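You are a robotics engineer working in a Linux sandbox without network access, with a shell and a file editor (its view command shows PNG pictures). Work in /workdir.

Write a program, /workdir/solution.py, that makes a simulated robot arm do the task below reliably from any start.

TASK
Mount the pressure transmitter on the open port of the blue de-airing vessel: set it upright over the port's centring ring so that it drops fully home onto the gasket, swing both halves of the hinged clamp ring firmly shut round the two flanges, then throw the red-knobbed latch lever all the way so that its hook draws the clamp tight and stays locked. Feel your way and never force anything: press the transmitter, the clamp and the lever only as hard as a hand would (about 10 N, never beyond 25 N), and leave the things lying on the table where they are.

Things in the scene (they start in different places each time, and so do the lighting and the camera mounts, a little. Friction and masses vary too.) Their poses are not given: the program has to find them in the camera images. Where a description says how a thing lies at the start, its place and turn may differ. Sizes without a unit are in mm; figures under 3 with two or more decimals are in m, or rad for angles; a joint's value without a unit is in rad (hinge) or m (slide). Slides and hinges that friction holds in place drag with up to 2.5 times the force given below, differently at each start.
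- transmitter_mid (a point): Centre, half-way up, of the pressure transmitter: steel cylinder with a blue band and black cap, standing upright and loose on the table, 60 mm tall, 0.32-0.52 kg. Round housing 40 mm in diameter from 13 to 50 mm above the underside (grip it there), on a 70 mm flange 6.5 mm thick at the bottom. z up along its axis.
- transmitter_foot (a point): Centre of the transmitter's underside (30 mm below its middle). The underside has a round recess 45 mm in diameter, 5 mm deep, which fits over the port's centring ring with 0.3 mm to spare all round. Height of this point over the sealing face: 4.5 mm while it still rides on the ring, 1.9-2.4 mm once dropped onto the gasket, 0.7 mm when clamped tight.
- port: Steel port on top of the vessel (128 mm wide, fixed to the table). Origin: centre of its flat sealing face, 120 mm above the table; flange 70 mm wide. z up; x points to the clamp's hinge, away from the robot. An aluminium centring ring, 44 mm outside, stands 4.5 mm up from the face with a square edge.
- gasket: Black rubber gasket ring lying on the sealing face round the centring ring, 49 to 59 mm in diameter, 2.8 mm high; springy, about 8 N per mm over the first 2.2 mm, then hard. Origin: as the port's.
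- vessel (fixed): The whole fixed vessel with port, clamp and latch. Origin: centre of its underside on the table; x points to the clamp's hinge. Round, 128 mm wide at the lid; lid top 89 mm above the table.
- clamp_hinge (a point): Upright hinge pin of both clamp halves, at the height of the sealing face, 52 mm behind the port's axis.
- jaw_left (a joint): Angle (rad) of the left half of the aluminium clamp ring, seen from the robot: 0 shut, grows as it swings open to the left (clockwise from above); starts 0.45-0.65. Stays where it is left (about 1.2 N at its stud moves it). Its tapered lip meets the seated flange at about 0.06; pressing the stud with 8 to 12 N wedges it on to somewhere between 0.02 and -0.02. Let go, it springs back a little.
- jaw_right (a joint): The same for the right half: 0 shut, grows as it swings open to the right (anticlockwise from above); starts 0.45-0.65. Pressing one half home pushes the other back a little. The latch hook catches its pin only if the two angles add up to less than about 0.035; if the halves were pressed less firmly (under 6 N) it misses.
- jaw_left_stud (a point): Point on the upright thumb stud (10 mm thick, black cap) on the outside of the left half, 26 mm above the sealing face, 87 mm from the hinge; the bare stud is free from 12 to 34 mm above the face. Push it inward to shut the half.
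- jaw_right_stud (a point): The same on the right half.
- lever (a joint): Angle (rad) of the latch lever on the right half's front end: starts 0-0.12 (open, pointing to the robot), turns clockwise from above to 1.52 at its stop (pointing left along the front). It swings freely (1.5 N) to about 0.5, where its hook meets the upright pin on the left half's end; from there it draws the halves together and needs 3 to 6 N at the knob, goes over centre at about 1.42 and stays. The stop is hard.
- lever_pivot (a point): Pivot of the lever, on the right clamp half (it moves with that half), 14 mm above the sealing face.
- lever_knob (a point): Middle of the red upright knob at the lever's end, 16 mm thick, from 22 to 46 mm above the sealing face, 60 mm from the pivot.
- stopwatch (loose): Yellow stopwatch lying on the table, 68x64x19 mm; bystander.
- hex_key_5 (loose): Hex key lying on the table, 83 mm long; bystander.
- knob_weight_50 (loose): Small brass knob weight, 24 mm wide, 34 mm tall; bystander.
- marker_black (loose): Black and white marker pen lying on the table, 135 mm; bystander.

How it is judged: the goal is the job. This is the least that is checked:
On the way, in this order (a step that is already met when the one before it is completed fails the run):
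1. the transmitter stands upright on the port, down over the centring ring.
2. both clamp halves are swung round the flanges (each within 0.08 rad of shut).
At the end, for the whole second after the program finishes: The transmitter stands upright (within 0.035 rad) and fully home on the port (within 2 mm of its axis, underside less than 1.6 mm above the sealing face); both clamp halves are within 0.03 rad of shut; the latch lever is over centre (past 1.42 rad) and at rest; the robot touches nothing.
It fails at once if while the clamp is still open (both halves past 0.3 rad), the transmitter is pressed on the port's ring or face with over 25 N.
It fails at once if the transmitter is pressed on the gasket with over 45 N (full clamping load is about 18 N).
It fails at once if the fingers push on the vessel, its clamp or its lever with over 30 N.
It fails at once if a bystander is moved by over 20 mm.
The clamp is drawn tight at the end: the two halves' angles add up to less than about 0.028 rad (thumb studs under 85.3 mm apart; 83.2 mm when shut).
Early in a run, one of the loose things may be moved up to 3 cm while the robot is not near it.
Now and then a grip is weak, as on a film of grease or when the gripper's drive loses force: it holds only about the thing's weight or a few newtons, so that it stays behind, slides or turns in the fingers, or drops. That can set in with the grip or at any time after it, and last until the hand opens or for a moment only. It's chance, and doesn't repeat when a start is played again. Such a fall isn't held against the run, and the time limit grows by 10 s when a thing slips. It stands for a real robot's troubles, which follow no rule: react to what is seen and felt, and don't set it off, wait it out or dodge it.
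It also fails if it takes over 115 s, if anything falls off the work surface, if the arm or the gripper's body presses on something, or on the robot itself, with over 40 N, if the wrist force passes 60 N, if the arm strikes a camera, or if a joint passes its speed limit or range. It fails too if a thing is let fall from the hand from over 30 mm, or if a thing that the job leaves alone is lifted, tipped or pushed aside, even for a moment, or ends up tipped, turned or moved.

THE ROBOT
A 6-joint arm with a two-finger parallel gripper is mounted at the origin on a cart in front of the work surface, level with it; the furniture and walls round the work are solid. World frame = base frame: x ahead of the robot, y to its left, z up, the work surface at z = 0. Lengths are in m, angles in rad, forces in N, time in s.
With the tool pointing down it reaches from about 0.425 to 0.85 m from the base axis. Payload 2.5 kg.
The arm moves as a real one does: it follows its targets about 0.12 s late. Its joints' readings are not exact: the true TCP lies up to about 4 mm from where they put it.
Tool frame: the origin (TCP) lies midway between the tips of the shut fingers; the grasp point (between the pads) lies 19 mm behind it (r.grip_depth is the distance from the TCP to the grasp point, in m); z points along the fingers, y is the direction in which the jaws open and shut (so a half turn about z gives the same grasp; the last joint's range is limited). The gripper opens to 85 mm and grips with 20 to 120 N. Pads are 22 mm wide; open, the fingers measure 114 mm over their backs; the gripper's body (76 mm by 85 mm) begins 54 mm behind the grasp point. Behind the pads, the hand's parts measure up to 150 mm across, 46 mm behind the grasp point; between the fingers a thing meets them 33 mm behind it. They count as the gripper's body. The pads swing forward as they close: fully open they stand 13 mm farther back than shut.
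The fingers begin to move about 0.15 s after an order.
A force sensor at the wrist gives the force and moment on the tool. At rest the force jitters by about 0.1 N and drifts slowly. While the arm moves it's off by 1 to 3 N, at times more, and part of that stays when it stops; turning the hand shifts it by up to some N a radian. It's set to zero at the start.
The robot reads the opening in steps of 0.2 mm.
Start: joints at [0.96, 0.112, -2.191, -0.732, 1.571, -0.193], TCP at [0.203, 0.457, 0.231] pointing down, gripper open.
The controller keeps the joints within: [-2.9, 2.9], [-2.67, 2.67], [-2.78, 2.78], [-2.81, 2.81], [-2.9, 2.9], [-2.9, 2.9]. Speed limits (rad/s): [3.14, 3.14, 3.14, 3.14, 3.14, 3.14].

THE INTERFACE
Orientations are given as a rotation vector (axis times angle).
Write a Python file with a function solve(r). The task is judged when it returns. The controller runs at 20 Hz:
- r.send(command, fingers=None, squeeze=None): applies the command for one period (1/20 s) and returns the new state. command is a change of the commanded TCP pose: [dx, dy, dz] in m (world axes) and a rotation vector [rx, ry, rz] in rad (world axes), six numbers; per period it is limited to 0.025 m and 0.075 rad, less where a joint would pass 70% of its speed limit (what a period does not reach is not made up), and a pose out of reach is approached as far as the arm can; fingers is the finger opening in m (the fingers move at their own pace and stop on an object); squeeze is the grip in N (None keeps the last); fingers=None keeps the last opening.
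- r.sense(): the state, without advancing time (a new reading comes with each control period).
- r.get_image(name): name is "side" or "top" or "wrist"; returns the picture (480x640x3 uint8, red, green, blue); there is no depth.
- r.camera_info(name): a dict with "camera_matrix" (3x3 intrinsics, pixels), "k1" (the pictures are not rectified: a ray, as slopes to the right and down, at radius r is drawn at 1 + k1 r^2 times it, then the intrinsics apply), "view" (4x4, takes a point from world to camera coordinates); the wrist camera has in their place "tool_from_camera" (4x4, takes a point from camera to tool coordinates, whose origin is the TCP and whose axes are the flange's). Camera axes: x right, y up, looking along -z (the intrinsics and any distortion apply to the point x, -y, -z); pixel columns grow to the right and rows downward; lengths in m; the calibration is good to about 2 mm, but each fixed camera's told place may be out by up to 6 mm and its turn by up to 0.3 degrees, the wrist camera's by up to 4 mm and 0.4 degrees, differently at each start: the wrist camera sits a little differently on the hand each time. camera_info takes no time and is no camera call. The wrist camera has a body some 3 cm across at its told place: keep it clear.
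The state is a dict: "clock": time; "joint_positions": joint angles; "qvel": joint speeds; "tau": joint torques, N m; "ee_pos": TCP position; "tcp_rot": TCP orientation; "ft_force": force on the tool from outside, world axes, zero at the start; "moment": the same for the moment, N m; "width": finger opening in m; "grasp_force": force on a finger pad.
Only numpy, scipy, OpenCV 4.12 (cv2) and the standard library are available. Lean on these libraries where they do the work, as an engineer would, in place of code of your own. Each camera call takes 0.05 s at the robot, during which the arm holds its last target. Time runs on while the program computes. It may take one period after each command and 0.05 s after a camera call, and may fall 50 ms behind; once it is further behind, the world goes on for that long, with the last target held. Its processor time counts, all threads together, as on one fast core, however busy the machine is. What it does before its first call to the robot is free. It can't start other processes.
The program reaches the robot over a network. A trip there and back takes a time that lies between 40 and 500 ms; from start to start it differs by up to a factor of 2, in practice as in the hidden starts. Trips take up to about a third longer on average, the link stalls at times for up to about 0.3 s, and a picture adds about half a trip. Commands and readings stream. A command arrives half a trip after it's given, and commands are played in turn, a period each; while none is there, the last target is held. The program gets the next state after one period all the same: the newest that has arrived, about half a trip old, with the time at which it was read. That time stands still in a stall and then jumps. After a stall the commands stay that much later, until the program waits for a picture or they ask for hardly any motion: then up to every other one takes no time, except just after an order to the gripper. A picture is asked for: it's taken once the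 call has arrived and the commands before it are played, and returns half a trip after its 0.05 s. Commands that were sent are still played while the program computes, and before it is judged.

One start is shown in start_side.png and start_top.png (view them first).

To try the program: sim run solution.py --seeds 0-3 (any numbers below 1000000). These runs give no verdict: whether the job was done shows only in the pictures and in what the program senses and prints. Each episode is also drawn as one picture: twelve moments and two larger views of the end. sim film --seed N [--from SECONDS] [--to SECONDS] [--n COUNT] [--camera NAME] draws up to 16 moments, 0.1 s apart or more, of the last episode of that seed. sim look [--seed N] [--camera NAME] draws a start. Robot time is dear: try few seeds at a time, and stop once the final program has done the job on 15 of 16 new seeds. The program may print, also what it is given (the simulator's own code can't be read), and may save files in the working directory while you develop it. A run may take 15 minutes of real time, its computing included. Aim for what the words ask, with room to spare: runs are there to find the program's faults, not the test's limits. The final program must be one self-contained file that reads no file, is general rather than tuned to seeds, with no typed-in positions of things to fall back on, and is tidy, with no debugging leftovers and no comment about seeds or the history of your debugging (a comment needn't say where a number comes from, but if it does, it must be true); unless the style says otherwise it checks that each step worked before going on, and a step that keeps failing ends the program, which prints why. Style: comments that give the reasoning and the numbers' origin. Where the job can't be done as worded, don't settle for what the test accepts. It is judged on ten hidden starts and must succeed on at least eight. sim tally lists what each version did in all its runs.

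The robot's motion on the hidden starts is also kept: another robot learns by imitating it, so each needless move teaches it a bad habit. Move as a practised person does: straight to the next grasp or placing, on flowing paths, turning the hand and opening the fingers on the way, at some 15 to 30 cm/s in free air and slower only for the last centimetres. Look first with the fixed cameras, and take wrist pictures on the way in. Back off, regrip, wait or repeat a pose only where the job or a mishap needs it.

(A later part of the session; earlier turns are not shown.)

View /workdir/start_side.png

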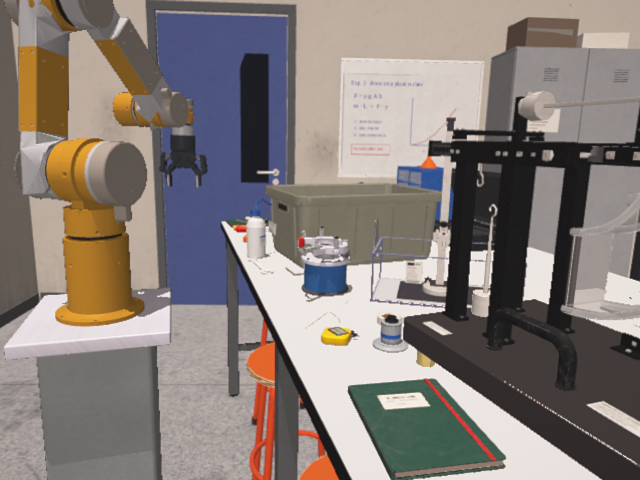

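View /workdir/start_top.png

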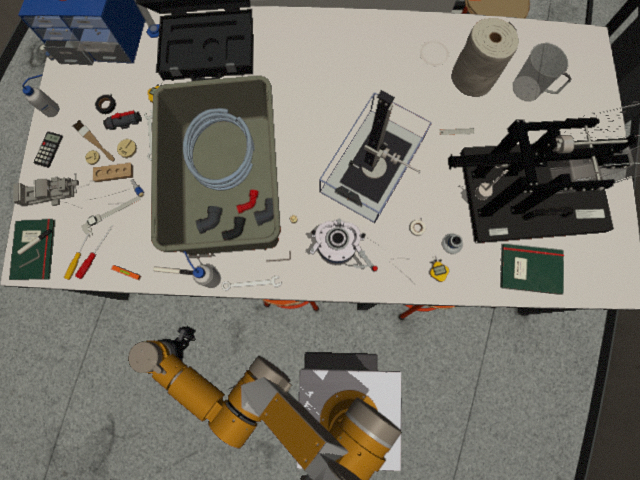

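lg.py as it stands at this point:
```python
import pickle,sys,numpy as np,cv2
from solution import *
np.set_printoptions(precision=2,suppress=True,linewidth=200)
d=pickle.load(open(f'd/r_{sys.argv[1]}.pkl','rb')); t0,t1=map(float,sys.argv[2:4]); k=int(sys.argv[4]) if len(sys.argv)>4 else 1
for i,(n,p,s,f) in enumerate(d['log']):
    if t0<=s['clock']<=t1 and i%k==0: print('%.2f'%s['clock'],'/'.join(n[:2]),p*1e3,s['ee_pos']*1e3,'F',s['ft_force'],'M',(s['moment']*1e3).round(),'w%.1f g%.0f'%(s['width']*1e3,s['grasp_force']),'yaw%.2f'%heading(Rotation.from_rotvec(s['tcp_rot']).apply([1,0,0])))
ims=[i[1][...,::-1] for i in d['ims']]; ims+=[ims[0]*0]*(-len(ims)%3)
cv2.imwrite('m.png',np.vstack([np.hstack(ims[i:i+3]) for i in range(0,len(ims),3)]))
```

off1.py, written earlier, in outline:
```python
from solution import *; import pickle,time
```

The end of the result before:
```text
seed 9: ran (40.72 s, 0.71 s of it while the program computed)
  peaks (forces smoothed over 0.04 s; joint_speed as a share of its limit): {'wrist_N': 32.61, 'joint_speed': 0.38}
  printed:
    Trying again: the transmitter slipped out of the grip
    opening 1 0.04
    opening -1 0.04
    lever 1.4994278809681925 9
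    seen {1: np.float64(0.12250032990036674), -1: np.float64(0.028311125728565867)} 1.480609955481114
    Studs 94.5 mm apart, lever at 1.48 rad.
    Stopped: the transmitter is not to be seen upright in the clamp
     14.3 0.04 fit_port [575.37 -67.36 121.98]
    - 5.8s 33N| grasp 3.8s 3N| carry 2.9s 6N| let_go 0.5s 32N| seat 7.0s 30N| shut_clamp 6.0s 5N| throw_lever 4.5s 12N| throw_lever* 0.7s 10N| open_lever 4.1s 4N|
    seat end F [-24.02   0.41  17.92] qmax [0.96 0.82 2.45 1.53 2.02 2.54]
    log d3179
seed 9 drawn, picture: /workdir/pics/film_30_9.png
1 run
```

```bash
cd /workdir; python3 - <<'E'
import pickle,numpy as np
np.set_printoptions(precision=2,suppress=True)
for n,t,c,o in pickle.load(open('d/r_d3179.pkl','rb'))['ev']:
    if n=='find_transmitter': print(t,o and (o[0]*1e3,o[1].as_rotvec()*1e3))
E
python3 lg.py d3179 5.9 8.2 2 | cut -c1-140; python3 lg.py d3179 14.5 22.5 4 | cut -c1-140
```

View /workdir/m.png

```text
4.9 (array([ 466.33, -273.82,    3.68]), array([0., 0., 0.]))
9.75 (array([ 464.92, -272.66,    3.03]), array([0., 0., 0.]))
14.325 (array([532.82, -80.85, 157.2 ]), array([0., 0., 0.]))
22.4833 (array([575.33, -67.44, 124.49]), array([0., 0., 0.]))
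34.4083 (array([576.03, -67.58, 124.56]), array([0., 0., 0.]))
39.25 (array([575.79, -69.45, 125.57]), array([-39.44,  -2.19,   0.  ]))
5.96 glide/grasp [ 466.33 -273.82   25.76] [ 466.94 -274.07   60.24] F [ 0.07  0.07 -0.65] M [-3. 12.  0.] w58.0 g0 yaw0.35
6.03 glide/grasp [ 466.33 -273.82   24.74] [ 466.84 -273.92   48.8 ] F [ 0.81  0.19 -0.41] M [-6.  8.  7.] w58.0 g0 yaw0.35
6.13 grasp/mount [ 466.33 -273.82   24.68] [ 466.82 -273.91   36.35] F [ 0.25  0.05 -0.96] M [-12.   9.   5.] w58.0 g0 yaw0.35
6.20 grasp/mount [ 466.33 -273.82   24.68] [ 466.66 -273.83   30.38] F [-0.08  0.22 -1.6 ] M [-16.   5.  -3.] w58.0 g0 yaw0.35
6.35 grasp/mount [ 466.33 -273.82   24.68] [ 466.76 -274.07   25.11] F [-0.45 -0.42 -0.51] M [-22.  -0.  22.] w58.0 g0 yaw0.35
6.44 grasp/mount [ 466.33 -273.82   24.68] [ 466.94 -274.23   24.8 ] F [-0.38 -0.43 -0.34] M [-11.  14.  10.] w58.0 g0 yaw0.35
6.55 grasp/mount [ 466.33 -273.82   24.68] [ 467.12 -274.43   25.06] F [ 0.01 -0.29 -0.09] M [-17.  -4.  -3.] w49.8 g0 yaw0.35
6.63 grasp/mount [ 466.33 -273.82   24.68] [ 467.31 -274.26   25.25] F [1.   0.67 0.08] M [ -27. -200.   -4.] w38.6 g40 yaw0.35
6.73 glide/carry [ 466.33 -273.82   26.32] [ 467.4  -274.35   25.23] F [ 0.53 -0.45  1.23] M [ 27. -99.  -8.] w38.6 g40 yaw0.35
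6.81 glide/carry [ 466.33 -273.82   36.58] [ 467.36 -274.41   25.22] F [0.1  0.24 0.82] M [ 72. -37. -36.] w38.6 g40 yaw0.35
6.95 glide/carry [ 466.33 -273.82   58.6 ] [ 467.14 -274.44   25.13] F [ 0.33 -0.78 -0.26] M [-97. -86. -30.] w39.3 g18 yaw0.35
7.06 glide/carry [ 466.33 -273.82   86.01] [ 466.96 -274.4    25.11] F [ 0.71 -1.33  0.13] M [-184. -145.  -31.] w39.3 g16 yaw0.35
7.12 glide/carry [ 466.33 -273.82  114.01] [ 465.83 -273.57   25.7 ] F [ 0.03 -1.11 -2.67] M [-174.  -71.   -5.] w39.3 g11 yaw0.35
7.23 glide/carry [ 466.33 -273.82  142.01] [ 465.   -272.88   36.96] F [ 0.04 -0.36 -2.92] M [-133.  -37.   -2.] w39.2 g11 yaw0.35
7.34 glide/carry [ 466.55 -273.18  169.38] [ 465.58 -273.15   61.6 ] F [ 0.44 -0.68 -0.6 ] M [ 2. 12. -0.] w29.5 g0 yaw0.35
7.42 glide/carry [ 468.26 -268.27  189.7 ] [ 466.13 -273.64   82.61] F [-0.49 -0.89 -0.2 ] M [-34. -23.  -3.] w17.4 g0 yaw0.35
7.56 glide/carry [ 470.51 -261.83  197.27] [ 465.47 -273.06  121.89] F [-1.58 -0.23 -0.34] M [-9.  7.  8.] w0.0 g0 yaw0.35
7.66 glide/carry [ 471.26 -259.66  197.88] [ 465.6  -273.01  149.93] F [-1.12 -1.18  0.53] M [-20.  16.   6.] w0.0 g0 yaw0.35
7.76 settle/mount [ 471.26 -259.66  197.88] [ 466.83 -271.26  175.94] F [-0.63 -0.25  0.69] M [-43.  18.  -4.] w0.0 g0 yaw0.35
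7.85 settle/mount [ 471.26 -259.66  197.88] [ 469.07 -266.44  191.89] F [0.44 0.11 0.22] M [-9.  5. 12.] w0.0 g0 yaw0.35
7.95 settle/mount [ 471.26 -259.66  197.88] [ 470.29 -261.08  196.92] F [0.19 0.35 0.44] M [22. -2. -3.] w0.0 g0 yaw0.35
8.05 settle/mount [ 471.26 -259.66  197.88] [ 470.15 -259.04  196.03] F [ 0.01 -0.33 -0.9 ] M [9. 6. 7.] w0.0 g0 yaw0.35
8.14 settle/mount [ 471.26 -259.66  197.88] [ 470.62 -259.34  196.65] F [-0.33 -0.33 -0.06] M [ -9. -10.  15.] w0.0 g0 yaw0.35
14.50 glide/seat [535.06 -80.06 180.56] [533.8  -80.67 180.88] F [-0.06 -0.62 -3.54] M [-17.   3.  13.] w38.4 g46 yaw0.35
14.71 glide/seat [554.23 -74.08 174.36] [533.85 -80.61 180.73] F [-0.01 -0.52 -3.38] M [-14.  25.   6.] w38.4 g46 yaw0.35
14.91 glide/seat [574.15 -67.86 165.2 ] [538.95 -79.21 179.63] F [-0.   -0.16 -2.81] M [-4. 15.  7.] w38.4 g46 yaw0.35
15.12 glide/seat [575.96 -67.29 156.64] [560.97 -72.74 172.77] F [-0.01  0.29 -3.2 ] M [-23. -11.   9.] w38.4 g46 yaw0.35
15.31 glide/seat [575.96 -67.29 151.74] [574.4  -67.51 162.13] F [ 0.44  0.28 -4.26] M [ 18. -54.   1.] w38.4 g46 yaw0.35
15.53 glide/seat [575.96 -67.29 150.54] [576.85 -67.68 155.64] F [-0.13 -0.4  -3.27] M [-24. -12.  17.] w38.4 g46 yaw0.35
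15.66 settle/seat [575.96 -67.29 150.54] [576.35 -67.55 152.16] F [-0.29  0.03 -3.17] M [-22.  49.   7.] w38.4 g46 yaw0.35
15.93 settle/seat [575.96 -67.29 150.54] [576.49 -67.5  150.98] F [-2.77  0.76  0.51] M [184. 598.  12.] w38.4 g46 yaw0.35
16.11 seat/place [575.45 -67.07 150.54] [576.47 -67.51 150.85] F [-3.04  0.75  1.2 ] M [169. 626.  16.] w38.4 g46 yaw0.35
16.27 seat/place [575.45 -67.07 150.32] [576.44 -67.52 150.75] F [-3.27  0.63  2.08] M [162. 650.  14.] w38.4 g46 yaw0.35
16.52 seat/place [575.45 -67.07 150.17] [576.25 -67.53 150.63] F [-0.88 -0.05  1.95] M [-31.  73.  -1.] w38.4 g46 yaw0.35
16.73 seat/place [575.45 -67.07 149.97] [576.18 -67.52 150.6 ] F [ 0.44 -0.51  1.68] M [-139. -198.   21.] w38.4 g46 yaw0.35
16.92 seat/place [575.45 -67.07 149.76] [576.13 -67.52 150.58] F [ 1.26 -0.9   1.7 ] M [-214. -390.   20.] w38.4 g46 yaw0.35
17.09 seat/place [575.45 -67.07 149.55] [576.1  -67.5  150.43] F [ 1.2  -1.31  2.63] M [-328. -407.   20.] w38.4 g47 yaw0.35
17.28 seat/place [575.45 -67.07 149.38] [576.12 -67.48 150.22] F [ 0.85 -1.49  4.07] M [-368. -329.    6.] w38.4 g47 yaw0.35
17.47 seat/place [575.64 -67.2  149.26] [576.13 -67.48 150.04] F [ 0.73 -1.52  5.62] M [-412. -266.   14.] w38.4 g47 yaw0.35
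17.72 seat/place [575.86 -67.4  149.19] [576.16 -67.47 149.92] F [-0.39 -1.27  6.69] M [-356.  -67.   11.] w38.4 g47 yaw0.35
17.91 seat/place [576.09 -67.59 149.15] [576.18 -67.48 149.76] F [-1.07 -1.11  7.96] M [-309.   40.    9.] w38.4 g47 yaw0.35
18.08 seat/place [576.34 -67.76 149.16] [576.19 -67.48 149.63] F [-1.36 -1.09  9.07] M [-292.  137.   10.] w38.4 g47 yaw0.35
18.27 seat/place [576.6  -67.91 149.2 ] [576.26 -67.47 149.49] F [-3.05 -0.66 10.34] M [-184.  481.    2.] w38.4 g47 yaw0.35
18.50 seat/place [576.88 -68.02 149.28] [576.36 -67.47 149.42] F [-5.09 -0.11 11.27] M [-44. 911.  13.] w38.4 g47 yaw0.35
18.73 seat/place [577.16 -68.11 149.39] [576.5  -67.47 149.35] F [-7.97  0.59 12.61] M [ 151. 1533.    3.] w38.4 g48 yaw0.35
18.90 seat/place [577.46 -68.13 149.55] [576.58 -67.47 149.31] F [-9.54  1.14 13.36] M [ 251. 1863.   -5.] w38.4 g48 yaw0.35
19.09 seat/place [577.76 -68.11 149.73] [576.66 -67.47 149.27] F [-10.73   1.17  14.  ] M [ 330. 2129.    8.] w38.4 g48 yaw0.35
19.27 seat/place [578.04 -68.   149.93] [576.72 -67.47 149.24] F [-11.62   1.54  14.32] M [ 405. 2350.    2.] w38.4 g48 yaw0.35
19.52 seat/place [578.3  -67.85 150.15] [576.79 -67.49 149.21] F [-12.98   1.78  14.83] M [ 482. 2629.   17.] w38.4 g48 yaw0.35
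19.71 seat/place [578.55 -67.69 150.38] [576.82 -67.49 149.21] F [-14.18   1.99  15.12] M [ 532. 2833.    8.] w38.4 g48 yaw0.35
19.90 seat/place [578.82 -67.57 150.62] [576.85 -67.46 149.2 ] F [-14.85   1.36  15.13] M [ 394. 2975.    6.] w38.4 g48 yaw0.35
20.11 seat/place [579.1  -67.45 150.86] [576.88 -67.45 149.2 ] F [-15.91   1.03  15.3 ] M [ 308. 3169.   -9.] w38.4 g48 yaw0.35
20.31 seat/place [579.39 -67.37 151.1 ] [576.92 -67.44 149.2 ] F [-16.98   0.73  15.65] M [ 239. 3389.   14.] w38.4 g48 yaw0.35
20.51 seat/place [579.68 -67.3  151.36] [576.94 -67.43 149.2 ] F [-18.12   0.45  15.94] M [ 187. 3610.   14.] w38.4 g48 yaw0.35
20.73 seat/place [579.98 -67.24 151.62] [576.97 -67.43 149.19] F [-19.53   0.41  16.27] M [ 142. 3856.   45.] w38.4 g48 yaw0.35
20.86 seat/place [580.27 -67.19 151.9 ] [577.   -67.42 149.2 ] F [-20.37   0.31  16.7 ] M [ 118. 4033.   46.] w38.4 g48 yaw0.35
21.12 seat/place [580.49 -67.15 152.12] [577.03 -67.42 149.2 ] F [-21.92   0.26  17.07] M [ 134. 4327.   52.] w38.4 g48 yaw0.35
21.32 seat/place [580.79 -67.11 152.42] [577.04 -67.41 149.19] F [-22.83   0.29  17.46] M [ 138. 4492.   38.] w38.4 g48 yaw0.35
21.52 let_go/place [581.01 -67.08 152.66] [577.07 -67.41 149.2 ] F [-24.37   0.46  18.1 ] M [ 143. 4787.   55.] w38.4 g48 yaw0.35
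21.70 let_go/place [581.01 -67.08 152.66] [577.09 -67.42 149.19] F [-25.44   0.44  18.72] M [ 147. 5040.   65.] w38.4 g48 yaw0.35
21.91 wrist_view/place [581.01 -67.08 152.66] [577.12 -67.41 149.21] F [-26.6    0.58  19.04] M [ 154. 5225.   55.] w38.4 g48 yaw0.35
```

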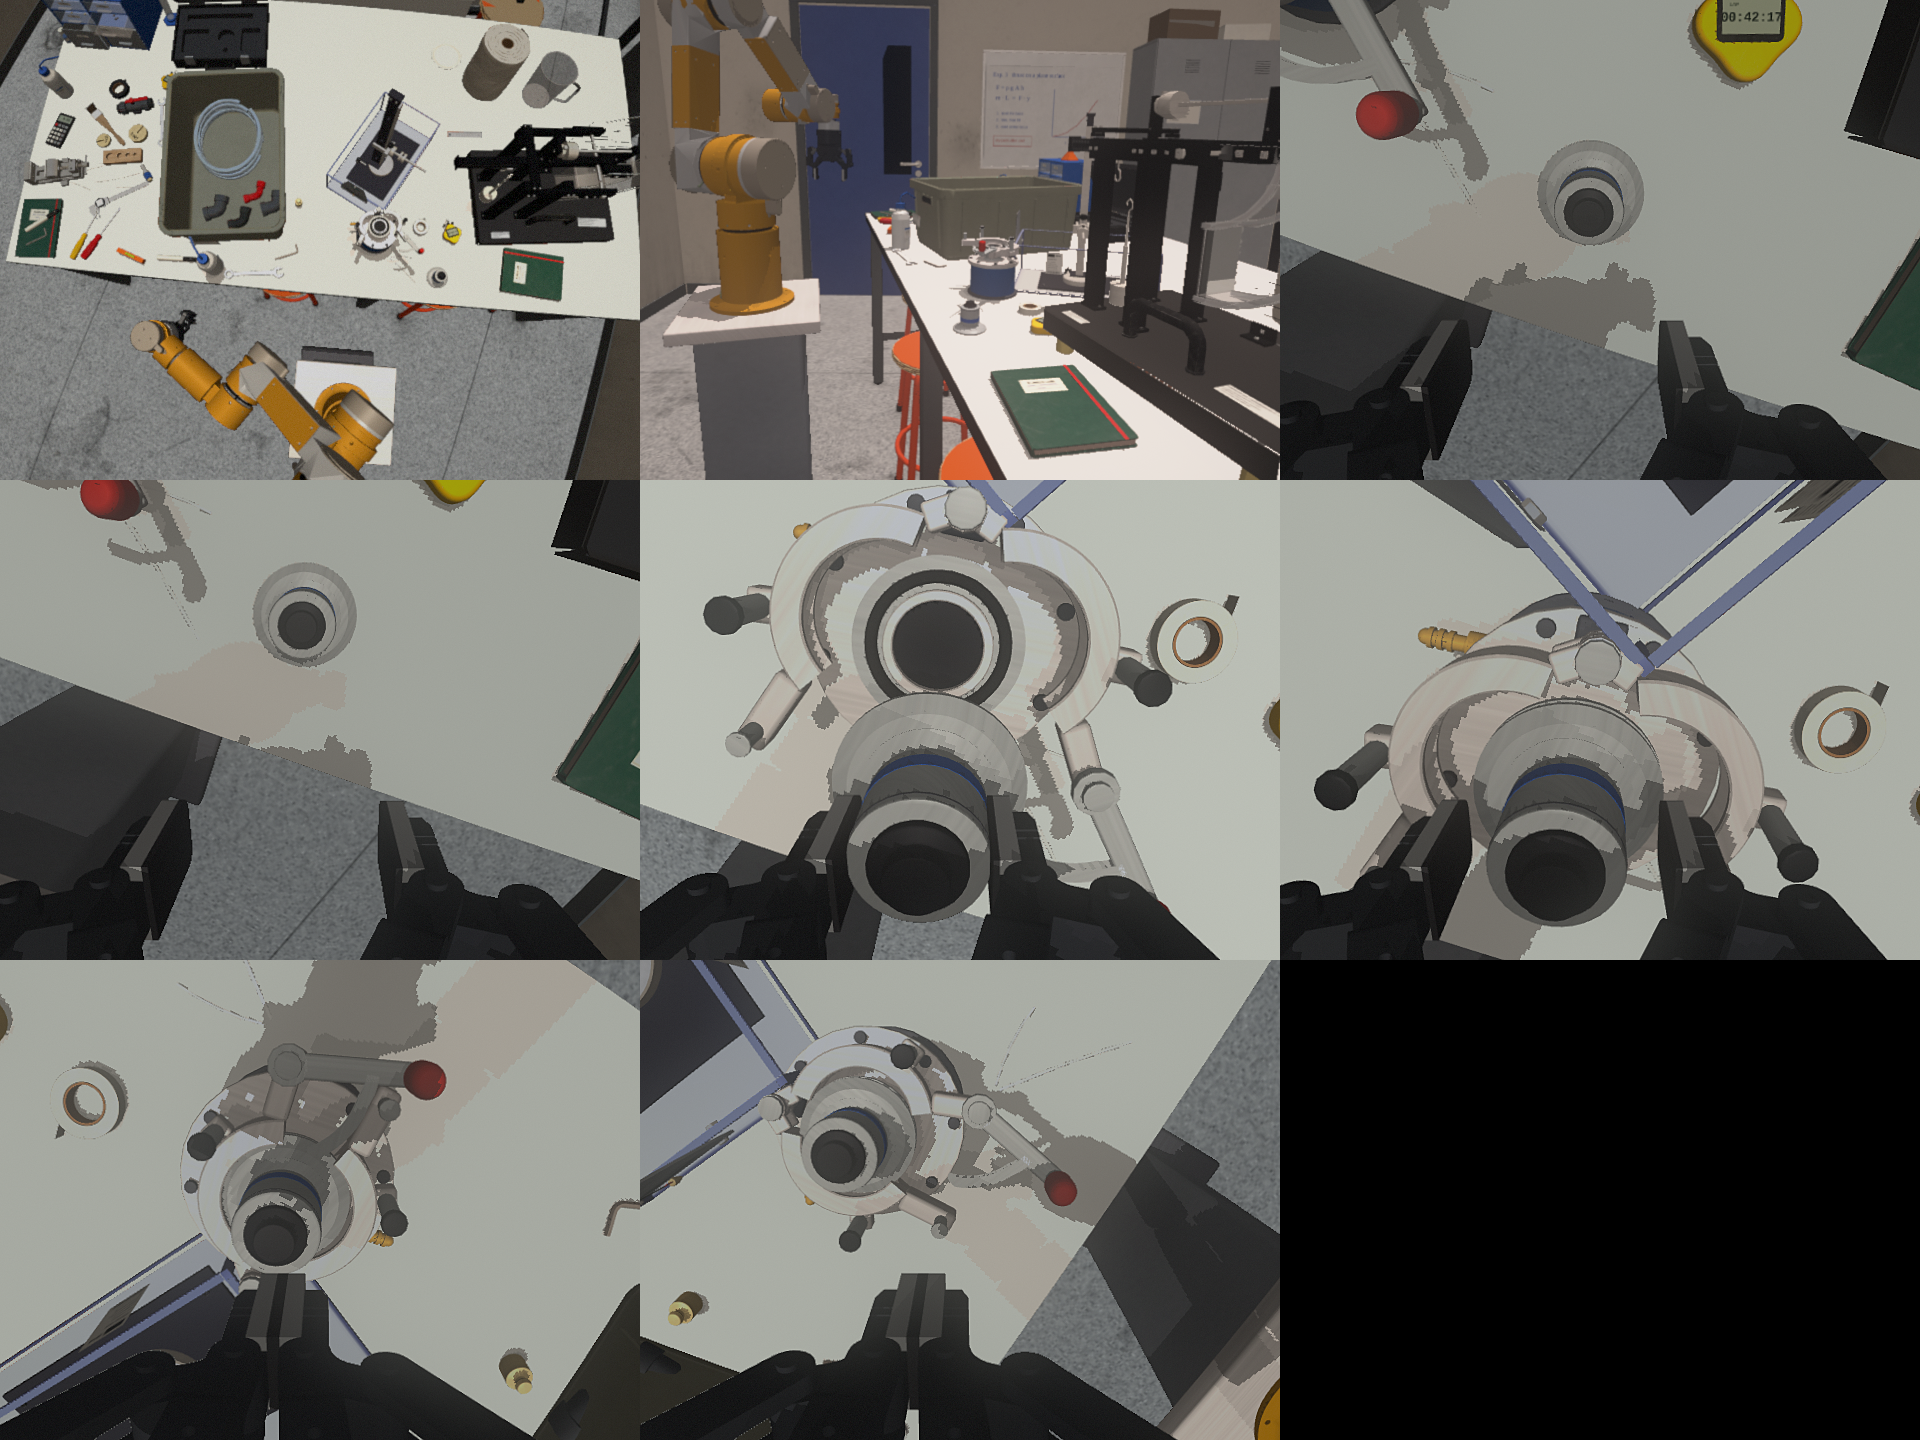

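```bash
cd /workdir; cat > off3.py <<'E'
from off1 import *
import glob,solution as S
f0=View.fit
def fit(self,o,g,r):
    x,good=f0(self,o,g,r); L.append((x,good)); return x,good
View.fit=fit
for f in sorted(glob.glob('d/r_*.pkl')):
    d=pickle.load(open(f,'rb')); ev={e[0]:e[3] for e in d['ev']}; ims=d['ims']
    for k,(n,im,s,i) in enumerate(ims[:-1]):
        if n=='wrist' and 36e-3<s['width']<41e-3 and ims[k+1][2]['width']>.05 and 'seat' in d['log'][i][0]:
            R=Rotation.from_rotvec(s['tcp_rot']); v=wv(im,s,d['info']['wrist'],ev['camera_shift']); L=[]
            o=find_transmitter(v,s['ee_pos']-.021*UP,.04); free=L[1][0]; good=L[-1][1]; P=fit_port(v,ev['fit_port'])
            s2=ims[k+1][2]; L=[]; o2=find_transmitter(wv(*ims[k+1][1:3],d['info']['wrist'],ev['camera_shift']),P,.04)
            seat=[l[2] for l in d['log'][i:ims[k+1][3]]]; F=np.array([x['ft_force'][2] for x in seat])-s['ft_force'][2]; j=next((j for j in range(24,len(F)) if F[j]>2),-1)
            h=(o[0]-s['ee_pos']+seat[j]['ee_pos']-P)[2]*1e3
            print(f[4:9],'off',R.inv().apply(o[0]-s['ee_pos'])*1e3,'tilt',R.inv().apply([*free[3:],0])[:2]*1e3,'free',R.inv().apply([*L[1][0][3:],0])[:2]*1e3,'good',good[:60].mean().round(2),good[60:].mean().round(2),'h@2N %.1f'%h,'seated',R.inv().apply(o2[0]-P)*1e3)
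E
python3 off3.py; python3 lg.py d3179 10.8 15.7 1 | awk '{print $1,$(NF-2),$(NF-1),$(NF-8)}' | tr '\n' ';'
```

```text
02252 off [-0.7  -0.25 21.82] tilt [ 0.74 -2.76] free [-3.37  1.54] good 1.0 1.0 h@2N 4.3 seated [-0.1  -0.06 -2.44]
07538 off [-1.38 -0.23 24.7 ] tilt [ 0.91 -0.51] free [-2.79 -0.13] good 1.0 1.0 h@2N 5.0 seated [ 0.1   0.22 -2.86]
0bbc7 off [-0.88 -0.25 21.99] tilt [2.15 0.82] free [1.58 2.  ] good 1.0 1.0 h@2N 3.0 seated [-0.09 -0.01 -2.39]
78489 off [-2.16 -0.32 22.36] tilt [-4.22 -2.78] free [-2.45 -0.85] good 1.0 1.0 h@2N 3.0 seated [ 0.09  0.02 -2.56]
798fc off [-0.14 -0.22 21.78] tilt [ 2.31 -1.98] free [-1.89  2.13] good 1.0 1.0 h@2N 2.3 seated [ 0.15 -0.01 -2.03]
8159b off [ 0.79 -0.28 21.96] tilt [0.94 0.69] free [-5.88 -1.1 ] good 1.0 0.98 h@2N 3.0 seated [ 0.35 -0.14 -2.59]
8ac80 off [-0.73 -0.23 22.34] tilt [-1.7  -3.19] free [-5.87  1.94] good 1.0 1.0 h@2N 2.6 seated [-0.14 -0.1  -2.57]
8d959 off [ 0.76 -0.27 21.73] tilt [-3.56 -5.99] free [-6.26 -1.97] good 1.0 1.0 h@2N 4.8 seated [ 0.19  0.18 -2.6 ]
92b39 off [-0.49 -0.19 21.75] tilt [-6.96 -3.16] free [-7.67 -0.6 ] good 1.0 1.0 h@2N 2.5 seated [ 0.1  -0.18 -2.23]
98938 off [ 0.2  -0.26 22.51] tilt [-4.28 -2.35] free [-7.45 -0.21] good 1.0 1.0 h@2N 2.7 seated [ 0.26 -0.24 -2.5 ]
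bcd8e off [-0.51 -0.21 23.63] tilt [-2.37 -1.18] free [-7.17 -0.3 ] good 1.0 1.0 h@2N 3.3 seated [ 0.2  -0.28 -2.97]
c7630 off [ 0.54 -0.21 20.98] tilt [ 0.71 -2.83] free [-1.61 -0.01] good 1.0 1.0 h@2N 2.3 seated [-0.12 -0.15 -1.72]
cc3ef off [ 0.08 -0.19 21.28] tilt [ 0.89 -3.06] free [-2.74  0.57] good 1.0 1.0 h@2N 4.6 seated [ 0.02  0.25 -2.49]
d3179 off [-0.56 -0.13 23.36] tilt [-0.07  0.22] free [-7.09  3.27] good 0.98 0.98 h@2N 5.7 seated [-0.03  0.06 -2.56]
ea7dc off [-1.64 -0.13 23.11] tilt [-11.51   7.75] free [-8.47  3.08] good 0.97 1.0 h@2N 2.8 seated [ 0.12 -0.11 -2.31]
ec991 off [ 0.57 -0.2  19.94] tilt [ 3.93 -2.47] free [-2.2   1.24] good 1.0 1.0 h@2N 2.6 seated [-0.1  -0.05 -1.67]
f974b off [-0.38 -0.14 21.15] tilt [-9.6  -5.12] free [-83.22 167.32] good 1.0 1.0 h@2N 17.0 seated [-14.06  -4.38  -2.65]
f974b off [ 0.84 -0.08 20.87] tilt [-3.3   0.91] free [-11.16   2.75] good 1.0 1.0 h@2N 2.5 seated [-0.17 -0.49 -1.8 ]
fd41c off [-0.7  -0.24 22.11] tilt [ 2.44 -3.09] free [-1.03 -0.74] good 1.0 1.0 h@2N 4.5 seated [ 0.27  0.12 -2.44]
10.80 w58.0 g0 -1.19];10.84 w58.0 g0 -0.98;10.89 w58.0 g0 -1.01;10.92 w58.0 g0 -0.98;10.97 w58.0 g0 -0.27;11.04 w58.0 g0 -0.96];11.10 w58.0 g0 0.85;11.15 w58.0 g0 -0.54;11.20 w58.0 g0 -0.73;11.25 w58.0 g0 -0.51;11.29 w58.0 g0 -0.2;11.34 w58.0 g0 -0.23;11.38 w58.0 g0 -0.61;11.43 w58.0 g0 -0.21;11.49 w58.0 g0 0.12];11.53 w58.0 g0 -0.6;11.53 w58.0 g0 -0.41;11.58 w56.5 g0 -0.25;11.66 w46.1 g0 -0.42;11.72 w38.6 g42 0.02];11.77 w38.6 g42 0.03;11.82 w38.6 g42 -0.19;11.88 w38.6 g42 4.3;11.93 w38.6 g42 0.15;11.97 w38.6 g42 0.34;11.98 w38.6 g42 0.37;12.03 w38.6 g42 4.5;12.12 w38.6 g42 -0.7;12.12 w38.6 g42 -0.7;12.23 w38.6 g41 -1.04;12.28 w38.6 g41 0.46;12.32 w38.6 g41 0.57;12.38 w38.6 g41 -4.14];12.45 w38.6 g41 -3.68];12.49 w38.6 g41 -0.23;12.54 w38.6 g41 0.35;12.60 w38.6 g41 -0.07;12.65 w38.6 g41 -3.6;12.70 w38.6 g41 -3.6;12.75 w38.6 g41 -1.21;12.78 w38.6 g41 -1.19;12.83 w38.6 g41 -0.38;12.89 w38.6 g41 -2.05;12.93 w38.6 g41 -2.93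;12.97 w38.6 g41 -2.03;13.04 w38.6 g41 -0.81;13.09 w38.6 g41 -0.23;13.12 w38.6 g41 -1.7;13.18 w38.6 g41 -1.72;13.25 w38.6 g41 -1.98;13.28 w38.6 g41 -0.58;13.33 w38.6 g41 -1.78;13.39 w38.6 g41 -0.45;13.44 w38.6 g41 -4.35];13.47 w38.6 g41 0.62;13.52 w38.6 g41 -1.57];13.59 w38.6 g41 -3.49];13.62 w38.6 g41 1.27;13.62 w38.6 g41 1.27;13.72 w38.6 g41 -3.17];13.77 w38.6 g41 ];13.82 w38.6 g41 ];14.45 w38.4 g46 -3.4;14.50 w38.4 g46 -0.62;14.57 w38.4 g46 -0.44;14.62 w38.4 g46 -0.42;14.68 w38.4 g46 -0.49;14.71 w38.4 g46 -0.52;14.76 w38.4 g46 -0.58;14.82 w38.4 g46 -0.72;14.87 w38.4 g46 -0.56;14.91 w38.4 g46 -0.16;14.97 w38.4 g46 -0.28;15.02 w38.4 g46 0.53;15.07 w38.4 g46 1.12;15.12 w38.4 g46 -3.2;15.15 w38.4 g46 -2.57];15.20 w38.4 g46 -2.95];15.28 w38.4 g46 ];15.31 w38.4 g46 -4.26];15.31 w38.4 g46 -4.26];15.36 w38.4 g46 -4.09];15.47 w38.4 g46 -0.71;15.53 w38.4 g46 -0.4;15.57 w38.4 g46 0.11;15.62 w38.4 g46 -0.23;15.66 w38.4 g46 0.03;15.66 w38.4 g46 0.03;
```

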